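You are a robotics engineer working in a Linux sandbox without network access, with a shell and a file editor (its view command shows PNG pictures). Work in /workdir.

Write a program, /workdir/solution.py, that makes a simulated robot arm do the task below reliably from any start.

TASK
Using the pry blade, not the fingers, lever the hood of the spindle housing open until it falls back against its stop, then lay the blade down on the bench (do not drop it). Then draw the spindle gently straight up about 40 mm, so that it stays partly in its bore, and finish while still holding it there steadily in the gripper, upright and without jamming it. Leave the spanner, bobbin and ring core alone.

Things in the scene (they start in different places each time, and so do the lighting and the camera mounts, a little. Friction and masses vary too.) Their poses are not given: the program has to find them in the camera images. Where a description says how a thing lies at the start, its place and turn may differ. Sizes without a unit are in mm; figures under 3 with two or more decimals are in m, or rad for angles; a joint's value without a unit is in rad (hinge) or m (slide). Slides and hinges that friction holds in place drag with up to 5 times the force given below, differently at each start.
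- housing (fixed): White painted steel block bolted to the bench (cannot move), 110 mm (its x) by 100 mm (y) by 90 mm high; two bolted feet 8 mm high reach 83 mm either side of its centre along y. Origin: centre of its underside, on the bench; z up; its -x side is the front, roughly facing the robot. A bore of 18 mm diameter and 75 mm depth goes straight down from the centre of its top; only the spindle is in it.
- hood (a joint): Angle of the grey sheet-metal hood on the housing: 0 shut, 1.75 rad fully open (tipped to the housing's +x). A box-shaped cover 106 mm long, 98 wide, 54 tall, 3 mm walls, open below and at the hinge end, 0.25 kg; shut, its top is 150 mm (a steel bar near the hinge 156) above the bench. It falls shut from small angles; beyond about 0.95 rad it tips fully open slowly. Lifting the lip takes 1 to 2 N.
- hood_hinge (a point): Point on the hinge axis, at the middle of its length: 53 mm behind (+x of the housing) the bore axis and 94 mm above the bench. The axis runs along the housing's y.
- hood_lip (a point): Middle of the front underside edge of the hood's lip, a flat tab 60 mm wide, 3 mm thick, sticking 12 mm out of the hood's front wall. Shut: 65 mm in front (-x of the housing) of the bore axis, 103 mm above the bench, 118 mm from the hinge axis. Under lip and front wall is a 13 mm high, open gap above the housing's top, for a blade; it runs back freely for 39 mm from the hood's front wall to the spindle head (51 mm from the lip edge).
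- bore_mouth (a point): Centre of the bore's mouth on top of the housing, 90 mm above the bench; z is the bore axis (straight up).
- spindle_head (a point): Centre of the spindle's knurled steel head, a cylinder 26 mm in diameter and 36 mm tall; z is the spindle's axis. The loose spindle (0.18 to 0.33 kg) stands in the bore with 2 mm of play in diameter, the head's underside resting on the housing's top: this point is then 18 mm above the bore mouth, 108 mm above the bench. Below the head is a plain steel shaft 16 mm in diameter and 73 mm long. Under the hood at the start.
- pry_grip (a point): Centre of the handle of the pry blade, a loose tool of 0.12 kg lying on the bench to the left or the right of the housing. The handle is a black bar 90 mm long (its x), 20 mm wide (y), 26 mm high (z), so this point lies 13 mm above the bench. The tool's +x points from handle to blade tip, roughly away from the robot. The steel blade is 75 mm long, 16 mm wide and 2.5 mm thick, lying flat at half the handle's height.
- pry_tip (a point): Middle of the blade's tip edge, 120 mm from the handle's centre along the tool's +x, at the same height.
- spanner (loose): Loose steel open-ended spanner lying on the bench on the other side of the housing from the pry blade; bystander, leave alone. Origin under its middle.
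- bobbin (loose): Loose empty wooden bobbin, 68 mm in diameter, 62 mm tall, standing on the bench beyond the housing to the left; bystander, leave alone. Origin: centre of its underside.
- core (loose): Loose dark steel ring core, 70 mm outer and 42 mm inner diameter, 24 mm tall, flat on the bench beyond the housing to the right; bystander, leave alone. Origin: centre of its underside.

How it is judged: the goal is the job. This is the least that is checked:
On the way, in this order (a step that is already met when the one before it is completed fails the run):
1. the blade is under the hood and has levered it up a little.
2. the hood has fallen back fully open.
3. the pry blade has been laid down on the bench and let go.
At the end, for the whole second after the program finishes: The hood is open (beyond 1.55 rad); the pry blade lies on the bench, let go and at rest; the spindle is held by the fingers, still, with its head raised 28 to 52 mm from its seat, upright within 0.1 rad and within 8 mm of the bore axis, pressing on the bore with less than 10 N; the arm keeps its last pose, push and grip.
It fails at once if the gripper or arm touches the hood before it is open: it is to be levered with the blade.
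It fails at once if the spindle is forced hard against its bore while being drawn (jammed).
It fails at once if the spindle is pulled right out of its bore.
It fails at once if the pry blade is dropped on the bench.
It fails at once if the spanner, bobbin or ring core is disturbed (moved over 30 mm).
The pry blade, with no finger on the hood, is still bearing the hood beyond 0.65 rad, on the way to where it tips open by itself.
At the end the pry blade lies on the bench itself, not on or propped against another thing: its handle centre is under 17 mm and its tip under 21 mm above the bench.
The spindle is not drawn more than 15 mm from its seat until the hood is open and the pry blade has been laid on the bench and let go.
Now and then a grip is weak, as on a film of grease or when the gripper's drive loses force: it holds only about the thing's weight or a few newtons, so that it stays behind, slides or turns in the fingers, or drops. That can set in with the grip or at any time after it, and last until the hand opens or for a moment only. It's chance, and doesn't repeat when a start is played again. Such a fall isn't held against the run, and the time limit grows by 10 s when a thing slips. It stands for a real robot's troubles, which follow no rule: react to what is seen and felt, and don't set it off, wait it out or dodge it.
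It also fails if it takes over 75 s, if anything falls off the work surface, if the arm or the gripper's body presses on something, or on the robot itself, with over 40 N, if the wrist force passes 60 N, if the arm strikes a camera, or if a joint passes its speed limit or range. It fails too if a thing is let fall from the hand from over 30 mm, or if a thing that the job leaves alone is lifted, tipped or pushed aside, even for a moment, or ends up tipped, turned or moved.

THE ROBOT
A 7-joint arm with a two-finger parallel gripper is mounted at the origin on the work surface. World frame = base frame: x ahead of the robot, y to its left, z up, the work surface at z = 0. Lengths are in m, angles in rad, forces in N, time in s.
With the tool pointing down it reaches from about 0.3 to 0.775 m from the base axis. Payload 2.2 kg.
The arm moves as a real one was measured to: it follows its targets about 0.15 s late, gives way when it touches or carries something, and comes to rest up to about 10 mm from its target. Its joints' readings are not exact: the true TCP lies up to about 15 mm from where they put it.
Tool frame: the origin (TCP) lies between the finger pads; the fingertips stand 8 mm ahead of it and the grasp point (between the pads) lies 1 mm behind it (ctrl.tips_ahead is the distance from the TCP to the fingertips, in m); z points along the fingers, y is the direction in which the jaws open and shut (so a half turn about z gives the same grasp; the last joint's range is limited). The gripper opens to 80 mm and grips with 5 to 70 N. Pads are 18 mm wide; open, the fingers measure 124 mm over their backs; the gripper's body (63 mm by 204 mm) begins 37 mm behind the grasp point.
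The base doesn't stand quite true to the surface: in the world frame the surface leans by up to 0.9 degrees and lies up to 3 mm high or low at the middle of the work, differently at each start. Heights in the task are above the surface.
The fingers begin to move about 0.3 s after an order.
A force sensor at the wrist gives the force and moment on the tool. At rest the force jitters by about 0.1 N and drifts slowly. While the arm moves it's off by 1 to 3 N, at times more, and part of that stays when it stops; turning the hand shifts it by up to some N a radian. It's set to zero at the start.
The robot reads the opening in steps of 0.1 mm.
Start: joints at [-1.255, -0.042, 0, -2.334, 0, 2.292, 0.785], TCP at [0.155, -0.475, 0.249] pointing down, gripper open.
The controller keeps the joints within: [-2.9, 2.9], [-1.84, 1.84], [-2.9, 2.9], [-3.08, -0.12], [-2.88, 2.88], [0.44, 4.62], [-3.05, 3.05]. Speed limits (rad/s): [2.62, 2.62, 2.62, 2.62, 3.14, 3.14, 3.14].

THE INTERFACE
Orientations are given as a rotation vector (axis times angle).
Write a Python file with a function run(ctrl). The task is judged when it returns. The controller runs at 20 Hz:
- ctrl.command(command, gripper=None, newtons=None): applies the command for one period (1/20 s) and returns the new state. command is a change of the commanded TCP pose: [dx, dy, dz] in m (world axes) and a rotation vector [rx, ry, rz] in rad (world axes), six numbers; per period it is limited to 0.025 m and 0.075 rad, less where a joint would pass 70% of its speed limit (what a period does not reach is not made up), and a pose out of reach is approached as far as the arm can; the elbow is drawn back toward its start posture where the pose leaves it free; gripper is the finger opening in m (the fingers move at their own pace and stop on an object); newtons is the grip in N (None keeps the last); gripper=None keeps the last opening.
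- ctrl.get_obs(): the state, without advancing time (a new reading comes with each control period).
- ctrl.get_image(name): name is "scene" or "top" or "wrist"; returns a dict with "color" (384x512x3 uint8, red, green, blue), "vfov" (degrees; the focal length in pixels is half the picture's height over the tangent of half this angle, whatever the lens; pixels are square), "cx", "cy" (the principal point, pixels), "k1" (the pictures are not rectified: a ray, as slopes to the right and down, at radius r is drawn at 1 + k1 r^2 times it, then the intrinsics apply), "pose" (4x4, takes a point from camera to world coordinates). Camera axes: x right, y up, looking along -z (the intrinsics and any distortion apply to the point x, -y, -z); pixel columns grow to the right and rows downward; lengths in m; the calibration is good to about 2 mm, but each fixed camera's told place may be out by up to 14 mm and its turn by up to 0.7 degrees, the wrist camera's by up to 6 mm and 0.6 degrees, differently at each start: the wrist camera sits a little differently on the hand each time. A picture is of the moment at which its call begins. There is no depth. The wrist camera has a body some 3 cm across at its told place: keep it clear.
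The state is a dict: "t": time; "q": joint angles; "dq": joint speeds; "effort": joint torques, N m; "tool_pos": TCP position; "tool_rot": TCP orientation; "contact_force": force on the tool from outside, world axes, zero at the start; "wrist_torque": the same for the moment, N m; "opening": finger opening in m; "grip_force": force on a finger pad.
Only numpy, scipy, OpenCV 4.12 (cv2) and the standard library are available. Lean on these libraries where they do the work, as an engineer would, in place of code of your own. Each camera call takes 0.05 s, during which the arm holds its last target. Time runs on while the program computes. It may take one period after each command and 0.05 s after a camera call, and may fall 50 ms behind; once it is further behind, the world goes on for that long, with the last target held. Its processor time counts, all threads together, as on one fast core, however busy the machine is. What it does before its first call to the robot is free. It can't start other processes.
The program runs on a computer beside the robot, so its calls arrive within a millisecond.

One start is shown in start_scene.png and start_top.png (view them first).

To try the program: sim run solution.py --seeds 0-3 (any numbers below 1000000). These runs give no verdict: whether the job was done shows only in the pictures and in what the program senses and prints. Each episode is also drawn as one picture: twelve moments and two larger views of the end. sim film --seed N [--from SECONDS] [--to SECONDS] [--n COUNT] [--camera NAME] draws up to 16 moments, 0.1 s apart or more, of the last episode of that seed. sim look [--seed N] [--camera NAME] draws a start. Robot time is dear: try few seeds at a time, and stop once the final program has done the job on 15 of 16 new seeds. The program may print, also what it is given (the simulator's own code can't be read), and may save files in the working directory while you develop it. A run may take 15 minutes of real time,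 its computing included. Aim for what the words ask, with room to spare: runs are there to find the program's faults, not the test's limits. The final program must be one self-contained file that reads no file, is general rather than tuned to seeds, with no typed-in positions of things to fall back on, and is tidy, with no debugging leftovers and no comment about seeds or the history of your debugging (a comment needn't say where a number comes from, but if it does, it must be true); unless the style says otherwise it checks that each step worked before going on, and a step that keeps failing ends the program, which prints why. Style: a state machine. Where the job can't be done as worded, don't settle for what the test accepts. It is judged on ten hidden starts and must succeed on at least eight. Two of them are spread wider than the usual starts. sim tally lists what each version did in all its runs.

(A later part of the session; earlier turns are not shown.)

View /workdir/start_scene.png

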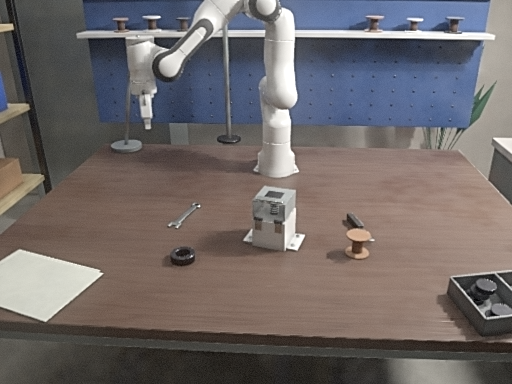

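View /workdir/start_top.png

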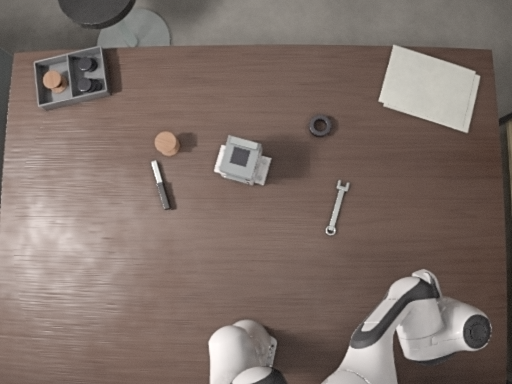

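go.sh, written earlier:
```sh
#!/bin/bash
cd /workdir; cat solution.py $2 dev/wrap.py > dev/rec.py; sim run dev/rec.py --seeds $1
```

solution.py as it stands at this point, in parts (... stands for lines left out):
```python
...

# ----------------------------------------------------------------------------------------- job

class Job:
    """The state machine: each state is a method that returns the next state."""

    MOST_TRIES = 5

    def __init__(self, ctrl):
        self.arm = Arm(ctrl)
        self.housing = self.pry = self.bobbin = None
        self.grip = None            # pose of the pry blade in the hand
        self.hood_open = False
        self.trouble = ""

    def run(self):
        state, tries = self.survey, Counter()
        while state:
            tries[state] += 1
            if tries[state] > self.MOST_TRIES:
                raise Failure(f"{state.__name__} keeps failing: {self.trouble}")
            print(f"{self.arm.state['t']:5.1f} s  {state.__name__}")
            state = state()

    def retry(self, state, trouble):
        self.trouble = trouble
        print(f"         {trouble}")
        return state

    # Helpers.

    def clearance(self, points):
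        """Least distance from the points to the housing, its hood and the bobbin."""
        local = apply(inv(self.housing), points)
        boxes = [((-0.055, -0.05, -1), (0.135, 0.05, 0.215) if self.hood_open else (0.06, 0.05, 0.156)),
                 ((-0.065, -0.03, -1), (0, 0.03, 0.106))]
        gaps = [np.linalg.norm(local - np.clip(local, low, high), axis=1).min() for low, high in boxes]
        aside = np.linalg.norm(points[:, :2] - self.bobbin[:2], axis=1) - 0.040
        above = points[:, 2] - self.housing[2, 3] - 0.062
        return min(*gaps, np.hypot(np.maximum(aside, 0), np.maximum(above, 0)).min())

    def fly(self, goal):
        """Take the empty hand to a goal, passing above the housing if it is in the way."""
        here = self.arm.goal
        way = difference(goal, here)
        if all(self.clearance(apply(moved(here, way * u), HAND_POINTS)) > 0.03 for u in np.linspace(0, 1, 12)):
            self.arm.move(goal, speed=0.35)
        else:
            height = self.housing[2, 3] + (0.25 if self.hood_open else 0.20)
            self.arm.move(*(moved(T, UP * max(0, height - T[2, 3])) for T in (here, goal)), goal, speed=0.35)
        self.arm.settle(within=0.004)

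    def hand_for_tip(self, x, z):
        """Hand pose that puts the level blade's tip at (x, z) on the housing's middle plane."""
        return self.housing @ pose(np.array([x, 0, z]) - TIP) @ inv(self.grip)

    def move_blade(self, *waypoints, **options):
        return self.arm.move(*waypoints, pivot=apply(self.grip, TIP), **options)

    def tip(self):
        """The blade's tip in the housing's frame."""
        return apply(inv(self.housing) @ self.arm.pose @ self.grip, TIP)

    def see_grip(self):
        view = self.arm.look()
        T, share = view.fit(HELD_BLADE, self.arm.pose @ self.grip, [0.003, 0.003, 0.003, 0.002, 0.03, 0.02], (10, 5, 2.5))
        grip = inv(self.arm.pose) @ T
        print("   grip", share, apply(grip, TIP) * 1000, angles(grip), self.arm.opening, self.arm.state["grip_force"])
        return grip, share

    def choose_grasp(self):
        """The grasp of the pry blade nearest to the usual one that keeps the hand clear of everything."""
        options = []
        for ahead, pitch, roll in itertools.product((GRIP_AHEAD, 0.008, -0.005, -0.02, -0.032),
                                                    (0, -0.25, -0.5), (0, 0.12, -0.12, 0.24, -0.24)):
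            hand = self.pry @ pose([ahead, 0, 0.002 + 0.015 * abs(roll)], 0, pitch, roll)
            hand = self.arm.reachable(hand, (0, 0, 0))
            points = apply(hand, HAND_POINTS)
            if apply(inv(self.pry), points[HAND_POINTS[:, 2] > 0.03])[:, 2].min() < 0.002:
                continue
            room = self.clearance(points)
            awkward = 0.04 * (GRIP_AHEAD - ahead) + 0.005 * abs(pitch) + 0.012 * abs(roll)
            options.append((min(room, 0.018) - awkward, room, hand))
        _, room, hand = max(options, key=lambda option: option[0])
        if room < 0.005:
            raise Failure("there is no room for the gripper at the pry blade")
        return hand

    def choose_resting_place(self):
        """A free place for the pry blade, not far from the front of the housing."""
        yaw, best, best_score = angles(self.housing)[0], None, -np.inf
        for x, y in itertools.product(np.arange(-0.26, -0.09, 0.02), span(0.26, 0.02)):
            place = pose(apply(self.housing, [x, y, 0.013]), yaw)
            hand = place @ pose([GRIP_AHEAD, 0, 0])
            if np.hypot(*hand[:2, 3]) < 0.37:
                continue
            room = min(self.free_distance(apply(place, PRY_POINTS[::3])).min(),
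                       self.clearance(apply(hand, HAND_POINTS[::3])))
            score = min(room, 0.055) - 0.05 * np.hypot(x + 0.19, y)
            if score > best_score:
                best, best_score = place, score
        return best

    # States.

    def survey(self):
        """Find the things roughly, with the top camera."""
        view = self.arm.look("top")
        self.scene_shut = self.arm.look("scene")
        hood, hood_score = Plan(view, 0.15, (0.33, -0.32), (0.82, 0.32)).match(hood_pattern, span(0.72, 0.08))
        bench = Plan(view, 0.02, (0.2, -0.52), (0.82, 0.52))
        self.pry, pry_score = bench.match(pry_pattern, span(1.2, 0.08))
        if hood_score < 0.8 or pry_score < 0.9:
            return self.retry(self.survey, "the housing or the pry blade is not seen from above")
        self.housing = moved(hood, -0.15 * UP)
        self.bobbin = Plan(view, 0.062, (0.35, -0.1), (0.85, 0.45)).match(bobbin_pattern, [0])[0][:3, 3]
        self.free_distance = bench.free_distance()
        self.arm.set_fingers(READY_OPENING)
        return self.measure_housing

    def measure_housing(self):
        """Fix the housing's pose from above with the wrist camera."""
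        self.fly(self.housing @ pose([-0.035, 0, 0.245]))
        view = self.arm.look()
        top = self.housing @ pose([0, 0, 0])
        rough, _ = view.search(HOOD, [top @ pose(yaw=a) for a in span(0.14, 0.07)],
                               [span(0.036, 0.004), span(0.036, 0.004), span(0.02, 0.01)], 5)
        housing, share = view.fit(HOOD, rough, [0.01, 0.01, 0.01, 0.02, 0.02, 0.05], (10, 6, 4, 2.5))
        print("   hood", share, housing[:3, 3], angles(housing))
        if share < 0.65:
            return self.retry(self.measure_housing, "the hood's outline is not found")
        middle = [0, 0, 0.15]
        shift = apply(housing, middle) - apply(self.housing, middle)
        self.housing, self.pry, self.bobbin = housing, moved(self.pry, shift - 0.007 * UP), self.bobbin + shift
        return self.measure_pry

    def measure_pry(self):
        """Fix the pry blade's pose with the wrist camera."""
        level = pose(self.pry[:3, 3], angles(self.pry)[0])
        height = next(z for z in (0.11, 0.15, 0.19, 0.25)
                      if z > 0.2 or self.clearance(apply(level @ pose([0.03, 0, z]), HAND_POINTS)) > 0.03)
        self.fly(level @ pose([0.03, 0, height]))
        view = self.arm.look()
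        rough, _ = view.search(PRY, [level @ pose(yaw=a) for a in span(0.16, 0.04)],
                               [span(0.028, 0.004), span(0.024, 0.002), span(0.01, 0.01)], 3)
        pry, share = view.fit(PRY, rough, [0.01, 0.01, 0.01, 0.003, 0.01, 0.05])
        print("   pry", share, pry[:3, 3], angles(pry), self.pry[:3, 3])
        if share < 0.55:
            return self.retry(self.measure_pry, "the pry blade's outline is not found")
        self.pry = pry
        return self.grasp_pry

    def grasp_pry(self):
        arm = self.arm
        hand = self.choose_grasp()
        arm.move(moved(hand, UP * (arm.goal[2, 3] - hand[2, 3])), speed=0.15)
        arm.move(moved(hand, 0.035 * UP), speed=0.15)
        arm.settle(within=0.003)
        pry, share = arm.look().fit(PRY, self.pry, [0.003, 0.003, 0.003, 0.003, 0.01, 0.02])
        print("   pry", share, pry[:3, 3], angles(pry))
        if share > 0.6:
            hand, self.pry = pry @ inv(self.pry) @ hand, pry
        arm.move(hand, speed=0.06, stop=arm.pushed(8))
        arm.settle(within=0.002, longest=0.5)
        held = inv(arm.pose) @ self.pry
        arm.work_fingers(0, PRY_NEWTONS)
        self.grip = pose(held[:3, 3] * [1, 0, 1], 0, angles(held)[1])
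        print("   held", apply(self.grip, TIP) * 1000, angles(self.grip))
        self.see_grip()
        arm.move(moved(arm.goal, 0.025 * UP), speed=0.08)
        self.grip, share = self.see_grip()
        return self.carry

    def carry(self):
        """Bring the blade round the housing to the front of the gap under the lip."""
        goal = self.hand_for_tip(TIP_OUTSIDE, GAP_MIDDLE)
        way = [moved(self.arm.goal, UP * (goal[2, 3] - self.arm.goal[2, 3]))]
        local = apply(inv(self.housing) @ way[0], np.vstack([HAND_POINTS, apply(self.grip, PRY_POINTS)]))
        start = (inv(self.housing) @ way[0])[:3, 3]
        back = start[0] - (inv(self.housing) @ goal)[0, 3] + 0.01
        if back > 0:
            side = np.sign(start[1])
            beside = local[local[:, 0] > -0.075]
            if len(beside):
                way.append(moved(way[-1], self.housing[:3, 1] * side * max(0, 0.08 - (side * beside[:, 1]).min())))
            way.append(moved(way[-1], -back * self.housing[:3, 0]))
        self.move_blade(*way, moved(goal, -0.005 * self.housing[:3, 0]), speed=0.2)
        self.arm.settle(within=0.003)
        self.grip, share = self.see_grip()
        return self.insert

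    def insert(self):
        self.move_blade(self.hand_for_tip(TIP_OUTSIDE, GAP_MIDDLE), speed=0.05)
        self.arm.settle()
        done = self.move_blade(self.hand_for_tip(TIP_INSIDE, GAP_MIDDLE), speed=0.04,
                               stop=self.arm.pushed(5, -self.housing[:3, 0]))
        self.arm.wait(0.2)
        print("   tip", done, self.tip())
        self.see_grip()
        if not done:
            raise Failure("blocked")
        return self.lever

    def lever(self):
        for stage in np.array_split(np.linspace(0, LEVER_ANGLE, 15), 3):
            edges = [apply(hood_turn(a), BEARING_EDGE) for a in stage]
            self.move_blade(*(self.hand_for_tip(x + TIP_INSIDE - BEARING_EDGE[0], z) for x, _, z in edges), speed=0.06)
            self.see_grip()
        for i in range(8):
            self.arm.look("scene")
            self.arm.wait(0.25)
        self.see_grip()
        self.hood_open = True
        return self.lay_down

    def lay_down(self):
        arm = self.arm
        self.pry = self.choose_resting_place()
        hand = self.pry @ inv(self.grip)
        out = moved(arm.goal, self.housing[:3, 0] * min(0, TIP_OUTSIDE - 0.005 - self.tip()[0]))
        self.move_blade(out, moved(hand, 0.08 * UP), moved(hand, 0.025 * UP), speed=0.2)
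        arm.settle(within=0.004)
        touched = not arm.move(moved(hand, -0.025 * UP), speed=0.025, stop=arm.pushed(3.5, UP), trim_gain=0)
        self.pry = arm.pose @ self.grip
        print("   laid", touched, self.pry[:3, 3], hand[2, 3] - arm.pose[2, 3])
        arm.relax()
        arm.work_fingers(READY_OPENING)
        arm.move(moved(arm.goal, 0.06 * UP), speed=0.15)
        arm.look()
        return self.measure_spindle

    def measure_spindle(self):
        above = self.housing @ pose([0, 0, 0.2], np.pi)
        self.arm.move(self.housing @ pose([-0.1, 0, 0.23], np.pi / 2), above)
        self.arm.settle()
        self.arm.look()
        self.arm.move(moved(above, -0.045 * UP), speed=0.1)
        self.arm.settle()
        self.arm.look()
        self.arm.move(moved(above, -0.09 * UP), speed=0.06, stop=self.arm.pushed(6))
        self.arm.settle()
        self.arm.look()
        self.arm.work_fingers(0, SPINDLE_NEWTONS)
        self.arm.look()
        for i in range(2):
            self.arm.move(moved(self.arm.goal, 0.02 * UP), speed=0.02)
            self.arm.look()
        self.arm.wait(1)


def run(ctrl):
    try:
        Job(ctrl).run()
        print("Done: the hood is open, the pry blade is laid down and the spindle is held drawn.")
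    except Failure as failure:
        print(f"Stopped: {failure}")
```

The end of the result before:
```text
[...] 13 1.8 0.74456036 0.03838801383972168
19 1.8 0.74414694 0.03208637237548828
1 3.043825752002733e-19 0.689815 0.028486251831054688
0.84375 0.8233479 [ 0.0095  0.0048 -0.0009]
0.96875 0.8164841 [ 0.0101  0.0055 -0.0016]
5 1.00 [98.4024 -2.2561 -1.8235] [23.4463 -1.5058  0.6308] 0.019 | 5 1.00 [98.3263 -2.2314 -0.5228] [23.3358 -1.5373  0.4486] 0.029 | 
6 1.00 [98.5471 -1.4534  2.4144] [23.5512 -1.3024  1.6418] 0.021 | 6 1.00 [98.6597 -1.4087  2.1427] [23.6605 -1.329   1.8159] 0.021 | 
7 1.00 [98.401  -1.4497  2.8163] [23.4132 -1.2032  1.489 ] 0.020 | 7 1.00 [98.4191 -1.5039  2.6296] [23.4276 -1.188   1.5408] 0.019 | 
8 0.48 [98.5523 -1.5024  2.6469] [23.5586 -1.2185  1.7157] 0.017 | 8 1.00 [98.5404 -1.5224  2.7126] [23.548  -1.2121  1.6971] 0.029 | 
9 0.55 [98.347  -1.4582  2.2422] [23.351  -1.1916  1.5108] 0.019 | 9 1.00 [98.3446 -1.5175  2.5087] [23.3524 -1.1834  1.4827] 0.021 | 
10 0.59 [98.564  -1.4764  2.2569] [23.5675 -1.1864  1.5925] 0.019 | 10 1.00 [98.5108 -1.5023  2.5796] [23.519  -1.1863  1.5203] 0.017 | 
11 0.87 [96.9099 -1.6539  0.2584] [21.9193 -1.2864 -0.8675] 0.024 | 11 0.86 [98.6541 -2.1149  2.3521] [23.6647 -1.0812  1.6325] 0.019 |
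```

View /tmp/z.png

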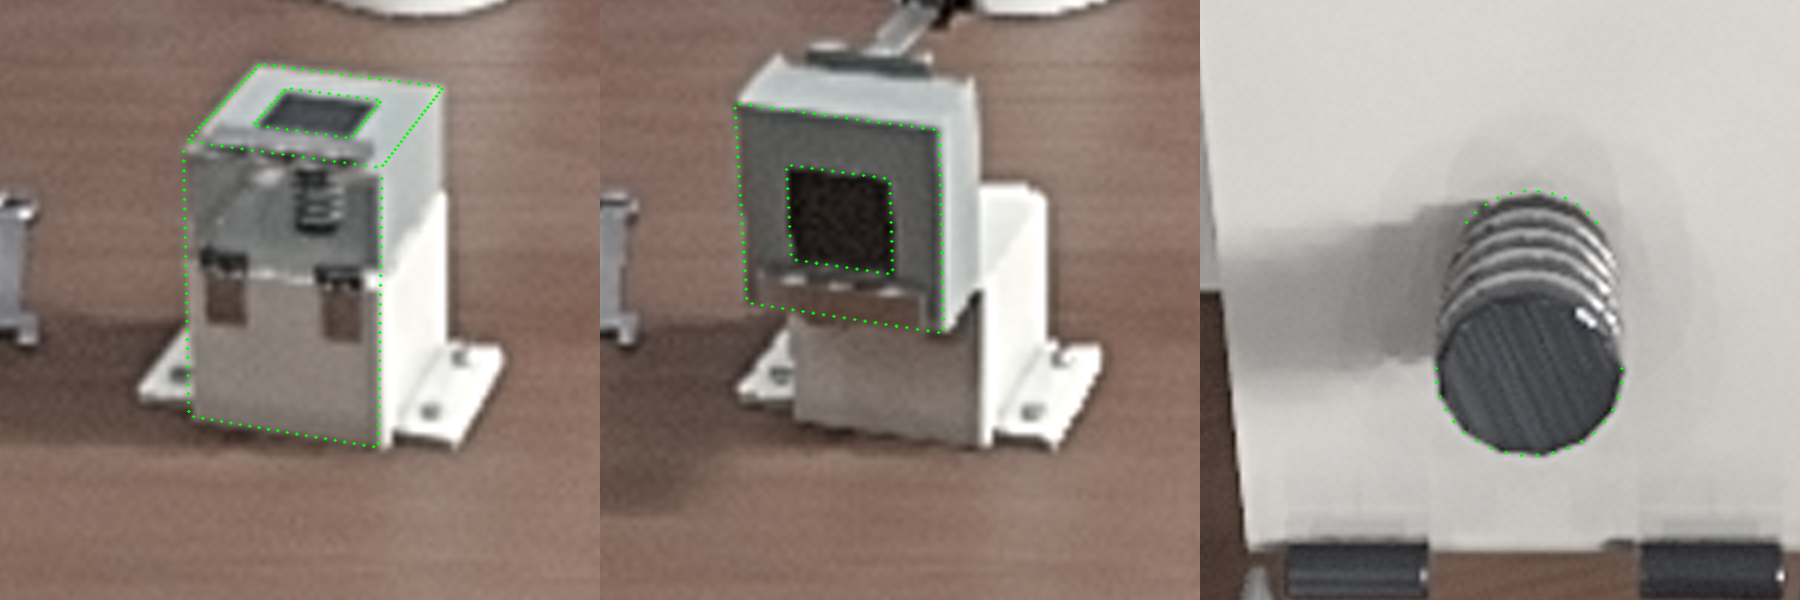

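```bash
cd /workdir; python3 - <<'E'
s=open('solution.py').read()
i=s.index('class Job:')
s=s[:i]+'''class Job:
    """The state machine: each state is a method that returns the next state."""

    MOST_TRIES = 5

    def __init__(self, ctrl):
        self.arm = Arm(ctrl)
        self.housing = self.pry = self.bobbin = None
        self.housing_in_scene = None    # the housing's pose as the scene camera has it
        self.top_error = np.zeros(3)    # from the top camera's places to the wrist camera's
        self.free_distance = None
        self.grip = None                # pose of the pry blade in the hand
        self.grip_good = False
        self.gap_height = GAP_MIDDLE
        self.hood_open = False
        self.spindle_hand = None        # pose of the hand when it holds the seated spindle
        self.spindle_rings = None
        self.idle_force = None
        self.trouble = ""

    def run(self):
        state, tries = self.survey, Counter()
        while state:
            tries[state] += 1
            if tries[state] > self.MOST_TRIES:
                raise Failure(f"{state.__name__} keeps failing: {self.trouble}")
            print(f"{self.arm.state['t']:5.1f} s  {state.__name__}")
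            state = state()

    def recover(self, state, trouble):
        self.trouble = trouble
        print(f"         {trouble}")
        return state

    # Planning.

    def clearance(self, points):
        """Least distance from the points to the housing, its hood and the bobbin."""
        local = apply(inv(self.housing), points)
        boxes = ([((-0.055, -0.05, -1), (0.06, 0.05, HEAD_TOP)), ((0.053, -0.05, -1), (0.135, 0.05, 0.215))]
                 if self.hood_open else
                 [((-0.055, -0.05, -1), (0.06, 0.05, 0.156)), ((-0.065, -0.03, -1), (0, 0.03, 0.106))])
        gaps = [np.linalg.norm(local - np.clip(local, low, high), axis=1).min() for low, high in boxes]
        aside = np.linalg.norm(points[:, :2] - self.bobbin[:2], axis=1) - 0.040
        above = points[:, 2] - self.housing[2, 3] - 0.062
        return min(*gaps, np.hypot(np.maximum(aside, 0), np.maximum(above, 0)).min())

    def fly(self, goal):
        """Take the empty hand to a goal, passing above the housing if it is in the way."""
        def coordinates(T):
            yaw, pitch, roll = angles(T)
            least = np.arctan2(T[1, 3], T[0, 3]) - 2.4     # keeps the last joint within its range
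            return np.r_[T[:3, 3], least + (yaw - least) % (2 * np.pi), pitch, roll]

        start, end = coordinates(self.arm.goal), coordinates(goal)
        for height in self.housing[2, 3] + np.array([0, 0.20, 0.25]):
            a, b = start.copy(), end.copy()
            a[2], b[2] = max(a[2], height), max(b[2], height)
            way = [pose(c[:3], *c[3:]) for c in np.linspace(a, b, 13)]
            if all(self.clearance(apply(T, HAND_POINTS)) > 0.025 for T in way):
                break
        self.arm.move(*way[::6], goal, speed=0.35)
        self.arm.settle(within=0.004)

    def choose_grasp(self):
        """The grasp of the pry blade nearest to the usual one that keeps the hand clear of everything."""
        options = []
        for ahead, pitch, roll in itertools.product((GRIP_AHEAD, 0.008, -0.005, -0.02, -0.032),
                                                    (0, -0.25, -0.5), (0, 0.12, -0.12, 0.24, -0.24)):
            point = apply(self.pry, [ahead, 0, 0.002 + 0.015 * abs(roll)])
            hand = self.arm.reachable(pose(point, angles(self.pry)[0], pitch, roll), (0, 0, 0))
            points = apply(hand, HAND_POINTS)
            if points[HAND_POINTS[:, 2] > 0.03, 2].min() < point[2] - 0.002:
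                continue
            room = self.clearance(points)
            awkward = 0.04 * (GRIP_AHEAD - ahead) + 0.005 * abs(pitch) + 0.012 * abs(roll)
            options.append((min(room, 0.018) - awkward, room, hand))
            if room > 0.018 and awkward == 0:
                break
        _, room, hand = max(options, key=lambda option: option[0])
        if room < 0.005:
            raise Failure("there is no room for the gripper at the pry blade")
        return hand

    def choose_resting_place(self):
        """A free place for the pry blade, not far from the front of the housing."""
        yaw, best, best_score = angles(self.housing)[0], None, -np.inf
        for x, y in itertools.product(np.arange(-0.26, -0.09, 0.02), span(0.26, 0.02)):
            place = pose(apply(self.housing, [x, y, 0.013]), yaw)
            hand = place @ pose([GRIP_AHEAD, 0, 0])
            if np.hypot(*hand[:2, 3]) < 0.37:
                continue
            room = min(self.free_distance(apply(place, PRY_POINTS) - self.top_error).min(),
                       self.clearance(apply(hand, HAND_POINTS[::3])))
            score = min(room, 0.055) - 0.05 * np.hypot(x + 0.19, y)
            if score > best_score:
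                best, best_score = place, score
        return best

    def way_to_front(self):
        """Waypoints that lift the blade and take it round the housing to the housing's front."""
        to_housing = inv(self.housing)
        way = [moved(self.arm.goal, UP * max(0, apply(self.housing, [0, 0, GAP_MIDDLE])[2] - self.arm.goal[2, 3]))]
        points = apply(to_housing @ way[0], np.vstack([HAND_POINTS, apply(self.grip, PRY_POINTS)]))
        beside = points[points[:, 0] > TIP_OUTSIDE]
        if len(beside):
            side = np.sign((to_housing @ way[0])[1, 3])
            outward = np.clip(0.075 - (side * beside[:, 1]).min(), 0, 0.05)
            back = beside[:, 0].max() - TIP_OUTSIDE
            way.append(moved(way[-1], side * outward * self.housing[:3, 1] - min(back, outward) * self.housing[:3, 0]))
            way.append(moved(way[-1], -max(0, back - outward) * self.housing[:3, 0]))
        return way

    # The pry blade in the hand.

    def hand_for_tip(self, x, z):
        """Hand pose that puts the level blade's tip at (x, z) on the housing's middle plane."""
        return self.housing @ pose(np.array([x, 0, z]) - TIP) @ inv(self.grip)

    def tip(self):
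        """The blade's tip in the housing's frame."""
        return apply(inv(self.housing) @ self.arm.pose @ self.grip, TIP)

    def blade_lost(self):
        return self.arm.opening < 0.015

    def move_blade(self, *waypoints, stop=None, **options):
        """Move with the blade in the hand; False if it is lost or stop() ends the move."""
        return self.arm.move(*waypoints, pivot=apply(self.grip, TIP),
                             stop=lambda: self.blade_lost() or bool(stop and stop()), **options)

    def blade_slipped(self):
        """Look whether the blade has moved in the fingers; if it has, note how it is held now."""
        view, hand = self.arm.look(), self.arm.pose
        marks = [[0.045, 0, 0], [0.076, 0, 0]]
        doubt = [0.003, 0.002, 0.002, 0.002, 0.03, 0.01]
        T, share = view.fit(HELD_BLADE_ROOT, hand @ self.grip, doubt, (10, 5, 2.5))
        shift = np.linalg.norm(apply(T, marks) - apply(hand @ self.grip, marks), axis=1).max()
        print("   slip? %.2f %.1f" % (share, shift * 1000), self.arm.state["grip_force"])  #DBG
        if share > 0.6 and shift < 0.004:
            return False
        turns = [hand @ pose(pitch=a) @ self.grip for a in np.arange(-0.4, 0.91, 0.05)]
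        rough, _ = view.search(HELD_BLADE_ROOT, turns, [span(0.02, 0.002), [0], span(0.008, 0.004)], 2)
        T, share = view.fit(HELD_BLADE_ROOT, rough, doubt)
        if share > 0.6:
            self.grip = inv(hand) @ T
        print("   slipped", share, self.grip[:3, 3], angles(self.grip))  #DBG
        self.grip_good = False
        return True

    def hood_angle(self):
        """The hood's angle as the scene camera sees it."""
        poses = [self.housing_in_scene @ hood_turn(a) for a in np.arange(0, 1.86, 0.05)]
        T, _ = self.arm.look("scene").search(HOOD_TOP, poses, [[0], span(0.003, 0.003), [0]], 2)
        turn = inv(self.housing_in_scene) @ T
        return np.arctan2(-turn[2, 0], turn[0, 0])

    # The spindle in the hand.

    def ring_profile(self):
        """Lightness along the side of the spindle that faces the wrist camera, in 0.25 mm steps."""
        view = self.arm.look()
        around, height = np.meshgrid(np.pi + span(0.5, 0.1), np.arange(0.040, 0.124, 0.00025))
        side = np.dstack([0.0127 * np.cos(around), 0.0127 * np.sin(around), height])
        return np.log(view.lightness(apply(self.arm.pose @ self.spindle_in_hand, side)).mean(1) + 20)

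    def spindle_slide(self):
        """How far the spindle has slid down in the fingers, from the rings on its head."""
        if self.arm.opening < 0.02:
            return np.inf
        now, then = (np.float32(np.gradient(p)) for p in (self.ring_profile(), self.spindle_rings))
        first = 180     # the pattern begins 5 mm below the head
        match = cv2.matchTemplate(now, then[first:-12], cv2.TM_CCOEFF_NORMED).ravel()
        print("   rings", match.max(), (first - match.argmax()) * 0.25, self.arm.force - self.idle_force, self.arm.state["grip_force"])  #DBG
        return (first - match.argmax()) * 0.00025 if match.max() > 0.5 else np.inf

    def spindle_rise(self):
        return (self.arm.pose[:3, 3] - self.spindle_hand[:3, 3])[2]

    def draw_to(self, rise):
        """Raise the hand slowly, giving way sideways to the bore; False if the spindle binds."""
        arm = self.arm
        for _ in range(100):
            load = arm.force - self.idle_force
            if np.linalg.norm(load) > 13:
                return False
            left = self.spindle_hand[2, 3] + rise - arm.goal[2, 3]
            if left < 1e-4 and abs(self.spindle_rise() - rise) < 0.002:
                break
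            give = 0.00012 * (load[:2] - np.clip(load[:2], -1, 1))
            arm.step(moved(arm.goal, np.r_[give, 0] + self.spindle_hand[:3, 2] * min(left, 0.001)),
                     trim_gain=0.08 * np.r_[UP, 0, 0, 0])
        return True

    # States.

    def survey(self):
        """Find the things roughly, with the top camera."""
        view = self.arm.look("top")
        hood, hood_score = Plan(view, 0.15, (0.33, -0.32), (0.82, 0.32)).match(hood_pattern, span(0.72, 0.08))
        bench = Plan(view, 0.02, (0.2, -0.52), (0.82, 0.52))
        self.pry, pry_score = bench.match(pry_pattern, span(1.2, 0.08))
        print("   top", hood_score, pry_score)  #DBG
        if hood_score < 0.8 or pry_score < 0.9:
            return self.recover(self.survey, "the housing or the pry blade is not seen from above")
        self.housing = moved(hood, -0.15 * UP)
        self.bobbin = Plan(view, 0.062, (0.35, -0.1), (0.85, 0.45)).match(bobbin_pattern, [0])[0][:3, 3]
        self.free_distance = bench.free_distance()
        self.arm.set_fingers(READY_OPENING)
        return self.measure_housing

    def measure_housing(self):
        """Fix the housing's pose from above with the wrist camera, and find it in the scene camera."""
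        self.fly(self.housing @ pose([-0.035, 0, 0.245]))
        view = self.arm.look()
        rough, _ = view.search(HOOD, [self.housing @ pose(yaw=a) for a in span(0.14, 0.07)],
                               [span(0.04, 0.004), span(0.04, 0.004), span(0.02, 0.01)], 5)
        housing, share = view.fit(HOOD, rough, [0.01, 0.01, 0.01, 0.02, 0.02, 0.05], (10, 6, 4, 2.5))
        print("   hood", share, housing[:3, 3], angles(housing))  #DBG
        if share < 0.65:
            return self.recover(self.measure_housing, "the hood's outline is not found")
        self.top_error = apply(housing, 0.15 * UP) - apply(self.housing, 0.15 * UP)
        self.housing, self.bobbin = housing, self.bobbin + self.top_error
        self.pry = moved(self.pry, self.top_error - 0.007 * UP)

        view = self.arm.look("scene")
        rough, _ = view.search(HOUSING_BACK, [housing], [[0], span(0.054, 0.003), span(0.054, 0.003)], 2)
        self.housing_in_scene, share = view.fit(HOUSING_BACK, rough, [0.01, 0.01, 0.01, 0.003, 0.003, 0.01], (3, 2))
        print("   scene", share, (inv(housing) @ self.housing_in_scene)[:3, 3])  #DBG
        return self.measure_pry

    def find_pry(self):
        """Look for a fallen pry blade with the top camera, the arm out of the way."""
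        arm = self.arm
        near = arm.pose[:2, 3] - self.top_error[:2]
        bearing = np.arctan2(near[1], near[0])
        bearing -= 1.1 * np.sign(bearing)
        arm.set_fingers(READY_OPENING)
        arm.move(moved(arm.goal, UP * max(0, 0.12 - arm.goal[2, 3])))
        self.fly(pose(yaw=bearing) @ pose([0.42, 0, 0.25]))
        bench = Plan(arm.look("top"), 0.02, near - 0.25, near + 0.25)
        pry, score = bench.match(pry_pattern, span(np.pi, 0.1))
        print("   top", score, pry[:3, 3], angles(pry))  #DBG
        if score < 0.5:
            raise Failure("the pry blade has fallen and is not to be seen")
        self.pry = moved(pry, self.top_error - 0.007 * UP)
        return self.measure_pry

    def measure_pry(self):
        """Fix the pry blade's pose with the wrist camera."""
        level = pose(self.pry[:3, 3], angles(self.pry)[0])
        for height in (0.11, 0.15, 0.19, 0.25):
            hand = self.arm.reachable(level @ pose([0.03, 0, height]), (0, 0, 0))
            if self.clearance(apply(hand, HAND_POINTS)) > 0.03:
                break
        self.fly(hand)
        view = self.arm.look()
        rough, _ = view.search(PRY, [level @ pose(yaw=a) for a in span(0.16, 0.04)],
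                               [span(0.028, 0.004), span(0.024, 0.002), span(0.01, 0.01)], 3)
        pry, share = view.fit(PRY, rough, [0.01, 0.01, 0.01, 0.002, 0.002, 0.05])
        print("   pry", share, pry[:3, 3], angles(pry), self.pry[:3, 3])  #DBG
        if share < 0.55:
            return self.recover(self.find_pry, "the pry blade's outline is not found")
        self.pry = pry
        return self.grasp_pry

    def grasp_pry(self):
        """Take the pry blade by its handle and lift it a little."""
        arm = self.arm
        hand = self.choose_grasp()
        hover = moved(hand, UP * (arm.goal[2, 3] - hand[2, 3]))
        arm.move(hover, moved(hand, 0.035 * UP), speed=0.12)
        arm.settle(within=0.003)
        pry, share = arm.look().fit(PRY, self.pry, [0.003, 0.003, 0.001, 0.002, 0.002, 0.02])
        print("   pry", share, pry[:3, 3], angles(pry), (inv(self.pry) @ hand)[:3, 3], angles(hand), self.clearance(apply(hand, HAND_POINTS)))  #DBG
        if share > 0.6:
            hand, self.pry = moved(hand, pry[:3, 3] - self.pry[:3, 3]), pry
        if not arm.move(hand, speed=0.05, stop=arm.pushed(6)) and arm.pose[2, 3] > hand[2, 3] + 0.008:
            arm.relax()
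            arm.move(hover, speed=0.12)
            return self.recover(self.measure_pry, "the fingers met something on the way down")
        arm.settle(within=0.002, longest=0.5)
        held = inv(arm.pose) @ self.pry
        arm.work_fingers(0, PRY_NEWTONS)
        self.grip = pose(held[:3, 3] * [1, 0, 1], 0, angles(held)[1])
        arm.move(moved(arm.goal, 0.025 * UP), speed=0.08)
        T, share = arm.look().fit(HELD_BLADE, arm.pose @ self.grip, [0.003, 0.004, 0.002, 0.002, 0.02, 0.01], (16, 8, 4, 2.5))
        seen = inv(arm.pose) @ T
        print("   held", share, apply(self.grip, TIP) * 1000, apply(seen, TIP) * 1000, arm.opening, arm.state["grip_force"])  #DBG
        if self.blade_lost() or share < 0.6 or abs(apply(seen, TIP) - apply(self.grip, TIP))[2] > 0.008:
            arm.move(hand, speed=0.03, stop=arm.pushed(4, UP), trim_gain=0)
            arm.relax()
            arm.work_fingers(READY_OPENING)
            arm.move(hover, speed=0.12)
            return self.recover(self.measure_pry, "the pry blade did not come up with the fingers")
        self.grip = seen
        self.grip_good = seen[0, 3] < 0 and abs(angles(seen)[1]) < 0.2
        return self.carry

    def carry(self):
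        """Bring the blade to the front of the gap under the lip."""
        way = self.way_to_front()
        levering = self.grip_good and not self.hood_open
        if levering:
            way.append(self.hand_for_tip(TIP_OUTSIDE - 0.005, self.gap_height))
        if not self.move_blade(*way, speed=0.2):
            return self.recover(self.find_pry, "the pry blade fell from the fingers")
        if not levering:
            return self.lay_down
        self.arm.settle(within=0.003)
        if self.blade_slipped():
            return self.recover(self.lay_down, "the pry blade slipped in the fingers")
        return self.insert

    def insert(self):
        """Slide the blade under the lip; if it meets an edge, try again higher or lower."""
        arm = self.arm
        self.move_blade(self.hand_for_tip(TIP_OUTSIDE, self.gap_height), speed=0.05)
        arm.settle()
        self.move_blade(self.hand_for_tip(TIP_INSIDE, self.gap_height), speed=0.03,
                        stop=arm.pushed(4, -self.housing[:3, 0]))
        arm.wait(0.15)
        depth = self.tip()[0]
        print("   tip", self.tip())  #DBG
        if self.blade_lost() or self.blade_slipped():
            return self.recover(self.withdraw, "the pry blade slipped in the fingers")
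        if depth < TIP_INSIDE - 0.008:
            self.gap_height += -0.004 if depth < -0.060 else 0.004
            arm.relax()
            return self.recover(self.insert, "the blade missed the gap")
        return self.lever

    def lever(self):
        """Lift the hood along its arc, past the angle from which it tips open by itself."""
        for stage in np.array_split(np.linspace(0, LEVER_ANGLE, 15), [3, 6, 10]):
            edges = [apply(hood_turn(a), BEARING_EDGE) for a in stage]
            way = [self.hand_for_tip(x + TIP_INSIDE - BEARING_EDGE[0], z) for x, _, z in edges]
            if not self.move_blade(*way, speed=0.06, stop=self.arm.pushed(10)):
                self.arm.relax()
                self.grip_good = False
                return self.recover(self.withdraw, "the blade caught or fell while levering")
            if stage[-1] < LEVER_ANGLE and self.blade_slipped():
                return self.recover(self.withdraw, "the pry blade slipped in the fingers")
        self.arm.wait(0.3)
        return self.withdraw

    def withdraw(self):
        """Draw the blade back from the hood and see where the hood comes to rest."""
        arm = self.arm
        back = max(0, self.tip()[0] - TIP_OUTSIDE + 0.005)
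        arm.move(moved(arm.goal, -back * self.housing[:3, 0]), speed=0.12, pivot=apply(self.grip, TIP))
        for _ in range(12):
            angle = self.hood_angle()
            print("   angle", angle)  #DBG
            if not 0.2 < angle < 1.62:
                break
            arm.wait(0.25)
        else:
            raise Failure(f"the hood stays part open, at {angle:.2f} rad")
        self.hood_open = angle > 1
        if self.blade_lost():
            return self.recover(self.find_pry, "the pry blade fell from the fingers")
        slipped = self.blade_slipped()
        if self.hood_open or slipped or not self.grip_good:
            return self.lay_down
        return self.recover(self.insert, "the hood fell shut again")

    def lay_down(self):
        """Lower the pry blade until the bench bears it, let go, and see that it lies there."""
        arm = self.arm
        place = self.choose_resting_place()
        tilt = angles(self.grip)[1]
        hand = place @ inv(self.grip)
        hand = pose(hand[:3, 3], angles(place)[0], np.clip(-tilt, -0.5, 0.3))
        sag = max(0, place[2, 3] - 0.013 - apply(hand @ self.grip, PRY_POINTS)[:, 2].min())
        if not self.move_blade(moved(hand, (0.07 + sag) * UP), moved(hand, (0.018 + sag) * UP), speed=0.2):
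            return self.recover(self.find_pry, "the pry blade fell from the fingers")
        arm.settle(within=0.004)
        arm.set_fingers(0, 15)      # a light grip lets the blade turn flat onto the bench
        arm.move(moved(hand, 0.012 * UP), speed=0.04, stop=arm.pushed(4, UP))
        if arm.move(moved(hand, -0.03 * UP), speed=0.015, stop=arm.pushed(3.5, UP), trim_gain=0):
            raise Failure("the bench is not felt under the pry blade")
        print("   laid", place[:3, 3], hand[2, 3] - arm.pose[2, 3])  #DBG
        self.pry = pose(np.r_[(arm.pose @ self.grip)[:2, 3], place[2, 3]], angles(place)[0])
        arm.relax()
        arm.work_fingers(READY_OPENING)
        arm.move(moved(arm.goal, 0.04 * UP), self.pry @ pose([0.03, 0, 0.09]), speed=0.15)
        if not self.hood_open:
            return self.measure_pry
        view = arm.look()
        rough, _ = view.search(PRY, [self.pry @ pose(yaw=a) for a in span(0.06, 0.03)],
                               [span(0.016, 0.004), span(0.012, 0.002), span(0.008, 0.008)], 3)
        pry, share = view.fit(PRY, rough, [0.01, 0.01, 0.01, 0.002, 0.002, 0.05])
        print("   pry", share, pry[:3, 3], self.pry[:3, 3])  #DBG
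        if share < 0.5:
            return self.recover(self.measure_pry, "the pry blade is not seen where it was laid")
        return self.measure_spindle

    def measure_spindle(self):
        """Find the spindle's head, the hand turned round to keep its camera clear of the open hood."""
        bearing = np.arctan2(self.housing[1, 3], self.housing[0, 3])
        yaw, pitch, roll = angles(self.housing)
        upright = pose(self.housing[:3, 3], yaw, pitch / 2, roll / 2)
        turn = pose(yaw=np.pi + min(0, bearing + 0.52 - yaw))
        self.fly(self.housing @ pose(0.18 * UP) @ turn)
        view = self.arm.look()
        rough, _ = view.search(SPINDLE_HEAD, [self.housing], [span(0.022, 0.001), span(0.022, 0.001), [0]], 2)
        seen, share = view.fit(SPINDLE_HEAD, rough, [0.003, 0.003, 0.0005, 0.0002, 0.0002, 0.0002], (4, 2.5))
        print("   head", share, (inv(self.housing) @ seen)[:3, 3])  #DBG
        if share < 0.55:
            return self.recover(self.measure_spindle, "the spindle's head is not found")
        # The camera's mounting error changes sign with the half turn, so the truth lies midway.
        self.spindle_hand = upright @ turn
        self.spindle_hand[:3, 3] = (apply(self.housing, 0.11 * UP) + apply(seen, 0.11 * UP)) / 2
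        self.spindle_seen = seen
        return self.grasp_spindle

    def grasp_spindle(self):
        arm = self.arm
        above = moved(self.spindle_hand, 0.035 * UP)
        arm.move(above, speed=0.08)
        if not arm.move(self.spindle_hand, speed=0.05, stop=arm.pushed(6)):
            arm.relax()
            arm.move(above, speed=0.08)
            return self.recover(self.measure_spindle, "the fingers met something on the way down")
        arm.settle()
        self.idle_force = arm.wait(0.2)
        arm.work_fingers(0, SPINDLE_NEWTONS)
        print("   closed", arm.opening, difference(arm.pose, self.spindle_hand), arm.force - self.idle_force)  #DBG
        if not 0.023 < arm.opening < 0.029:
            return self.recover(self.release_spindle, "the fingers did not close on the spindle's head")
        self.spindle_hand = moved(self.spindle_hand, arm.pose[:3, 3] - self.spindle_hand[:3, 3])
        arm.goal = self.spindle_hand
        self.spindle_in_hand = inv(arm.pose) @ self.spindle_seen
        self.spindle_rings = self.ring_profile()
        return self.draw

    def draw(self):
        """Draw the spindle up, watching that it comes with the fingers."""
        for rise in (DRAW_HEIGHT / 3, DRAW_HEIGHT):
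            if not self.draw_to(rise):
                return self.recover(self.release_spindle, "the spindle binds in its bore")
            if self.spindle_slide() > 0.003:
                return self.recover(self.release_spindle, "the spindle slipped in the fingers")
        return self.hold

    def hold(self):
        """See that the spindle stays where it is, without load on the bore."""
        load = self.arm.wait(0.8) - self.idle_force
        slide = self.spindle_slide()
        if slide > 0.002:
            return self.recover(self.release_spindle, "the spindle slipped in the fingers")
        rise, side = self.spindle_rise() - slide, np.linalg.norm(load[:2])
        if abs(rise - DRAW_HEIGHT) > 0.005 or side > 5:
            return self.recover(self.draw_on, "the spindle is off its height or presses on the bore")
        print(f"         spindle held {1000 * rise:.0f} mm up, with {side:.1f} N to the side")
        return None

    def draw_on(self):
        """Make up the last of the height and ease the load on the bore."""
        if not self.draw_to(DRAW_HEIGHT):
            return self.recover(self.release_spindle, "the spindle binds in its bore")
        return self.hold

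    def release_spindle(self):
        """Set the spindle back on its seat and let go, for a fresh grip."""
        arm = self.arm
        if arm.opening > 0.02:
            seated = moved(arm.goal, -(arm.goal[2, 3] - self.spindle_hand[2, 3]) * self.spindle_hand[:3, 2])
            arm.move(seated, speed=0.025, stop=arm.pushed(6, UP), trim_gain=0)
            arm.wait(0.15)
            arm.relax()
        arm.work_fingers(READY_OPENING)
        return self.grasp_spindle


def run(ctrl):
    try:
        Job(ctrl).run()
        print("Done: the hood is open, the pry blade is laid down and the spindle is held drawn.")
    except Failure as failure:
        print(f"Stopped: {failure}")
'''
open('solution.py','w').write(s)
E
cat > dev/probe.py <<'E'

_lever=Job.lever
def lever(self):
    a=self.arm;g=a.goal
    a.move(moved(g,-.015*UP),speed=.008,stop=a.pushed(1.5,UP),trim_gain=0)
    print("   PROBE floor (expect 91.25)",self.tip()*1e3)
    a.move(g,speed=.03)
    return _lever(self)
Job.lever=lever
E
dev/go.sh 1,32,38,11 dev/probe.py
```

```text
seed 1: ran (38.36 s, 0.41 s of it while the program computed)
  peaks (forces smoothed over 0.04 s; joint_speed as a share of its limit): {'wrist_N': 5.33, 'joint_speed': 0.39}
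  printed:
      0.0 s  survey
       top 1.2781425 1.7757529
      0.0 s  measure_housing
       hood 0.9754098360655737 [ 0.5991 -0.0477  0.005 ] [ 0.2761  0.0037 -0.0143]
       scene 0.8838383838383839 [ 0.0007 -0.0015 -0.015 ]
      3.0 s  measure_pry
       pry 0.8198198198198198 [ 0.4888 -0.2259  0.0194] [0.254  0.0003 0.    ] [ 0.4948 -0.2222  0.018 ]
      4.4 s  grasp_pry
       pry 0.9090909090909091 [ 0.4882 -0.2233  0.0169] [0.257  0.0011 0.0009] [0.02  0.    0.002] [0.254 0.    0.   ] 0.03732848378156605
       held 1.0 [100.1965   0.      -1.1528] [100.5572   5.316   -1.8836] 0.019673 59.62482511997223
      8.8 s  carry
       slip? 1.00 0.7 59.625951647758484
     10.8 s  insert
       tip [-0.0291  0.0006  0.0971]
       slip? 1.00 2.0 59.62523639202118
     13.6 s  lever
       PROBE floor (expect 91.25) [-31.5791   0.7392  89.1309]
       slip? 1.00 1.9 59.62117910385132
       slip? 1.00 1.6 59.62895750999451
       slip? 1.00 0.3 59.624746441841125
     19.7 s  withdraw
       angle 1.7500000000000002
       slip? 1.00 0.8 59.624959230422974
     21.3 s  lay_down
       laid [ 0.3681 -0.113   0.0189] 0.0006055358934287484
       pry 0.8558558558558559 [ 0.3688 -0.1153  0.0183] [ 0.3686 -0.1135  0.0189]
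     26.6 s  measure_spindle
       head 1.0 [ 0.006  -0.006  -0.0009]
     30.7 s  grasp_spindle
       closed 0.025235 [-0.      0.0013 -0.0002  0.0004  0.002   0.0029] [ 0.1525  0.6202 -1.3429]
     33.5 s  draw
       rings 0.9711173 0.0 [-1.1376  0.3896 -3.1363] 40.00025689601898
       rings 0.96755517 0.0 [-1.0822  0.2326 -3.2815] 40.00037133693695
     36.0 s  hold
       rings 0.9593542 0.0 [-0.4566  0.1866 -3.0813] 39.99994218349457
             spindle held 41 mm up, with 0.6 N to the side
    Done: the hood is open, the pry blade is laid down and the spindle is held drawn.
    dev/log/1.pk_cac
seed 32: ran (57.9 s, 0.45 s of it while the program computed)
  peaks (forces smoothed over 0.04 s; joint_speed as a share of its limit): {'wrist_N': 5.89, 'joint_speed': 0.7}
  printed:
      0.0 s  survey
       top 1.4135573 1.925726
      0.0 s  measure_housing
       hood 0.9754098360655737 [0.485  0.1088 0.0085] [-0.115  -0.0242  0.0126]
       scene 0.8636363636363636 [-0.0295  0.0024 -0.0023]
      3.6 s  measure_pry
       pry 0.9009009009009009 [0.428  0.2372 0.0171] [ 0.0831 -0.0009  0.    ] [0.4259 0.2392 0.0215]
      5.0 s  grasp_pry
       pry 0.33 [0.4279 0.2396 0.0144] [ 0.0627 -0.0008 -0.    ] [-0.032   0.      0.0038] [ 0.0831 -0.5    -0.12  ] 0.011877827825951592
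       held 1.0 [131.4426   0.     -77.4229] [131.0559   7.6397 -72.8232] 0.0206 55.563190516404575
     10.4 s  carry
     11.9 s  lay_down
       laid [0.3089 0.3303 0.0192] 0.003049472303097031
     19.9 s  measure_pry
       pry 0.990990990990991 [0.3148 0.3277 0.0166] [-0.1886 -0.001   0.0004] [0.3091 0.3293 0.0192]
     21.4 s  grasp_pry
       pry 0.8913043478260869 [0.3148 0.3279 0.0182] [-0.1836 -0.0028  0.0014] [0.02  0.    0.002] [-0.1886  0.      0.    ] 0.10168315098647583
       held 1.0 [99.8095  0.     -3.2633] [97.8693 -0.4793 -1.3761] 0.019673 59.908395409584045
     26.1 s  carry
       slip? 1.00 0.9 59.908702969551086
     28.2 s  insert
       tip [-0.0289 -0.0007  0.0968]
       slip? 1.00 1.1 59.90846514701843
     31.2 s  lever
       PROBE floor (expect 91.25) [-31.2474  -1.0555  90.1583]
       slip? 1.00 1.2 59.90587770938873
       slip? 1.00 1.2 59.90678608417511
       slip? 1.00 1.2 59.90865111351013
     37.2 s  withdraw
       angle 1.8
       slip? 1.00 0.8 59.90822911262512
     38.8 s  lay_down
       laid [0.3089 0.3303 0.0192] 0.007259445989907944
       pry 0.963963963963964 [0.3117 0.3313 0.017 ] [0.3099 0.3316 0.0192]
     45.2 s  measure_spindle
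       head 0.75 [-0.0017  0.0014 -0.0011]
     49.9 s  grasp_spindle
       closed 0.025235 [ 0.0003  0.0007 -0.0003  0.0077 -0.0003 -0.002 ] [-0.2547  0.0162  1.0518]
     52.8 s  draw
       rings 0.8578966 0.0 [-0.9301 -1.0162 -3.7051] 39.99072605744004
       rings 0.9399309 -0.25 [-0.6818 -0.9322 -3.5048] 39.99092157930136
     55.6 s  hold
       rings 0.95112777 0.0 [-0.3014 -1.0196 -3.2357] 39.98482368886471
             spindle held 41 mm up, with 1.0 N to the side
    Done: the hood is open, the pry blade is laid down and the spindle is held drawn.
    dev/log/3.pk_239
seed 38: ran (71.57 s, 0.77 s of it while the program computed)
  peaks (forces smoothed over 0.04 s; joint_speed as a share of its limit): {'wrist_N': 6.56, 'joint_speed': 0.39}
  printed:
      0.0 s  survey
       top 1.5383976 1.6819826
      0.0 s  measure_housing
       hood 1.0 [ 0.5171 -0.0941  0.0076] [ 0.0803 -0.0192 -0.0272]
       scene 0.9494949494949495 [-0.01    0.0034  0.0023]
      3.4 s  measure_pry
       pry 0.9009009009009009 [ 0.401  -0.1841  0.0171] [-0.3621 -0.0007 -0.0002] [ 0.4032 -0.1824  0.0206]
      4.6 s  grasp_pry
       pry 0.5 [ 0.4008 -0.1852  0.017 ] [-0.3501 -0.0007 -0.0002] [-0.032 -0.     0.002] [-0.3621 -0.25   -0.    ] 0.022171101307475016
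       held 0.3103448275862069 [147.6284   0.     -37.205 ] [149.3664   0.4339 -37.3583] 0.020496999999999998 57.176850771938916
             the pry blade did not come up with the fingers
     14.2 s  measure_pry
       pry 0.8918918918918919 [ 0.3986 -0.1892  0.0169] [-0.2651 -0.0008 -0.0001] [ 0.401  -0.1841  0.0171]
     15.2 s  grasp_pry
       pry 0.45588235294117646 [ 0.3983 -0.1911  0.017 ] [-0.2405 -0.0008 -0.    ] [-0.032 -0.     0.002] [-0.2651  0.      0.    ] 0.024204088104400723
       held 0.4782608695652174 [152.8299   0.      -0.0555] [152.4505   1.3796  -0.0328] 0.020085 58.585527621751226
             the pry blade did not come up with the fingers
     24.4 s  measure_pry
       pry 0.8918918918918919 [ 0.3984 -0.1927  0.0175] [-0.1871 -0.0007 -0.0001] [ 0.3986 -0.1892  0.0169]
     25.3 s  grasp_pry
       pry 0.4473684210526316 [ 0.3984 -0.1953  0.0175] [-0.1649 -0.0007 -0.    ] [-0.02  -0.     0.002] [-0.1871  0.      0.    ] 0.02069529214007043
       held 0.972972972972973 [140.3512   0.      -0.7131] [140.832    5.4689   4.4174] 0.019982 57.75432515527566
     30.4 s  carry
     31.5 s  lay_down
       laid [ 0.3318 -0.2892  0.0217] 0.00229544863218235
     37.1 s  measure_pry
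       pry 0.8288288288288288 [ 0.3317 -0.2943  0.0183] [ 0.0857 -0.0012  0.    ] [ 0.3327 -0.2892  0.0217]
     37.9 s  grasp_pry
       pry 0.7386363636363636 [ 0.3316 -0.2926  0.0208] [ 0.086  -0.0032  0.0005] [0.02  0.    0.002] [0.0857 0.     0.    ] 0.0986343057547817
       held 1.0 [100.0038   0.      -1.055 ] [100.4026  -3.4027  -0.429 ] 0.019673 59.411254077111835
     42.0 s  carry
       slip? 1.00 2.4 59.410766531428436
     44.0 s  insert
       tip [-0.0293  0.0003  0.0969]
       slip? 1.00 1.4 59.410419794069185
     46.9 s  lever
       PROBE floor (expect 91.25) [-31.3979   0.1211  91.0367]
       slip? 1.00 2.1 59.398473501205444
       slip? 1.00 2.3 59.403076171875
       slip? 1.00 2.2 59.40862186297025
     52.8 s  withdraw
       angle 1.8
       slip? 1.00 2.4 59.41059124973975
     54.4 s  lay_down
       laid [ 0.3318 -0.2892  0.0217] 0.00046552972503411186
       pry 0.8018018018018018 [ 0.332  -0.2911  0.0182] [ 0.3319 -0.2887  0.0217]
     60.0 s  measure_spindle
       head 1.0 [ 0.0071  0.0051 -0.0012]
     64.0 s  grasp_spindle
       closed 0.025235 [ 0.0004  0.001   0.0001 -0.0006  0.0009  0.0032] [ 0.6836  0.6174 -0.4077]
     66.8 s  draw
       rings 0.9602377 0.0 [-1.5705  0.5571 -2.8912] 39.99433972814586
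       rings 0.9567588 0.0 [-1.0679  0.3293 -2.9576] 39.99400896776933
     69.3 s  hold
       rings 0.96598583 0.0 [-0.3615  0.0742 -2.7771] 39.99304234748706
             spindle held 41 mm up, with 0.5 N to the side
    Done: the hood is open, the pry blade is laid down and the spindle is held drawn.
    dev/log/4.pk_3a0
seed 11: ran (41.23 s, 0.88 s of it while the program computed)
  peaks (forces smoothed over 0.04 s; joint_speed as a share of its limit): {'wrist_N': 4.57, 'joint_speed': 0.48}
  printed:
      0.0 s  survey
       top 1.4408014 1.8071246
      0.0 s  measure_housing
       hood 0.9836065573770492 [ 0.4863  0.0873 -0.0004] [-0.2801 -0.0365 -0.0071]
       scene 0.9242424242424242 [-0.0263 -0.0145 -0.0078]
      3.6 s  measure_pry
       pry 0.8918918918918919 [ 0.3874 -0.2423  0.0104] [-0.2524 -0.0013 -0.0002] [ 0.3898 -0.2379  0.0125]
      5.7 s  grasp_pry
       pry 0.7790697674418605 [ 0.388  -0.2405  0.0131] [-0.247  -0.003   0.0007] [0.02  0.    0.002] [-0.2524  0.      0.    ] 0.191058338808701
       held 1.0 [100.5422   0.      -0.2802] [99.5283 -2.8601  0.1672] 0.019673 59.695701599121094
      9.6 s  carry
       slip? 1.00 0.1 59.69543695449829
     13.5 s  insert
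       tip [-0.0292  0.0001  0.0972]
       slip? 1.00 0.2 59.697434306144714
     16.9 s  lever
       PROBE floor (expect 91.25) [-31.073   -0.9144  91.2783]
       slip? 1.00 0.3 59.690959453582764
       slip? 1.00 0.3 59.69987154006958
       slip? 1.00 0.3 59.69607710838318
     22.8 s  withdraw
       angle 1.85
       slip? 1.00 0.2 59.69612538814545
     24.3 s  lay_down
       laid [0.3547 0.3542 0.0037] -0.0037163911964960446
       pry 0.8288288288288288 [0.3572 0.3536 0.0079] [0.3556 0.3549 0.0037]
     29.9 s  measure_spindle
       head 0.90625 [ 0.0097  0.0075 -0.0009]
     33.5 s  grasp_spindle
       closed 0.025235 [ 0.0004  0.0012 -0.0004  0.0017  0.0002  0.0045] [-0.0495  0.2708 -1.067 ]
     36.4 s  draw
       rings 0.9187465 0.0 [-1.0461 -0.7616 -2.6347] 40.00188231468201
       rings 0.96626586 0.0 [-0.1188 -0.9693 -2.8715] 40.00596284866333
     38.9 s  hold
       rings 0.97015506 0.0 [-0.5258 -0.8682 -2.1595] 40.00502407550812
             spindle held 41 mm up, with 1.0 N to the side
    Done: the hood is open, the pry blade is laid down and the spindle is held drawn.
    dev/log/2.pk_d8d
seed 1 drawn, picture: /workdir/pics/film_8_1.png
seed 11 drawn, picture: /workdir/pics/film_8_11.png
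seed 32 drawn, picture: /workdir/pics/film_8_32.png
seed 38 drawn, picture: /workdir/pics/film_8_38.png
4 run
```

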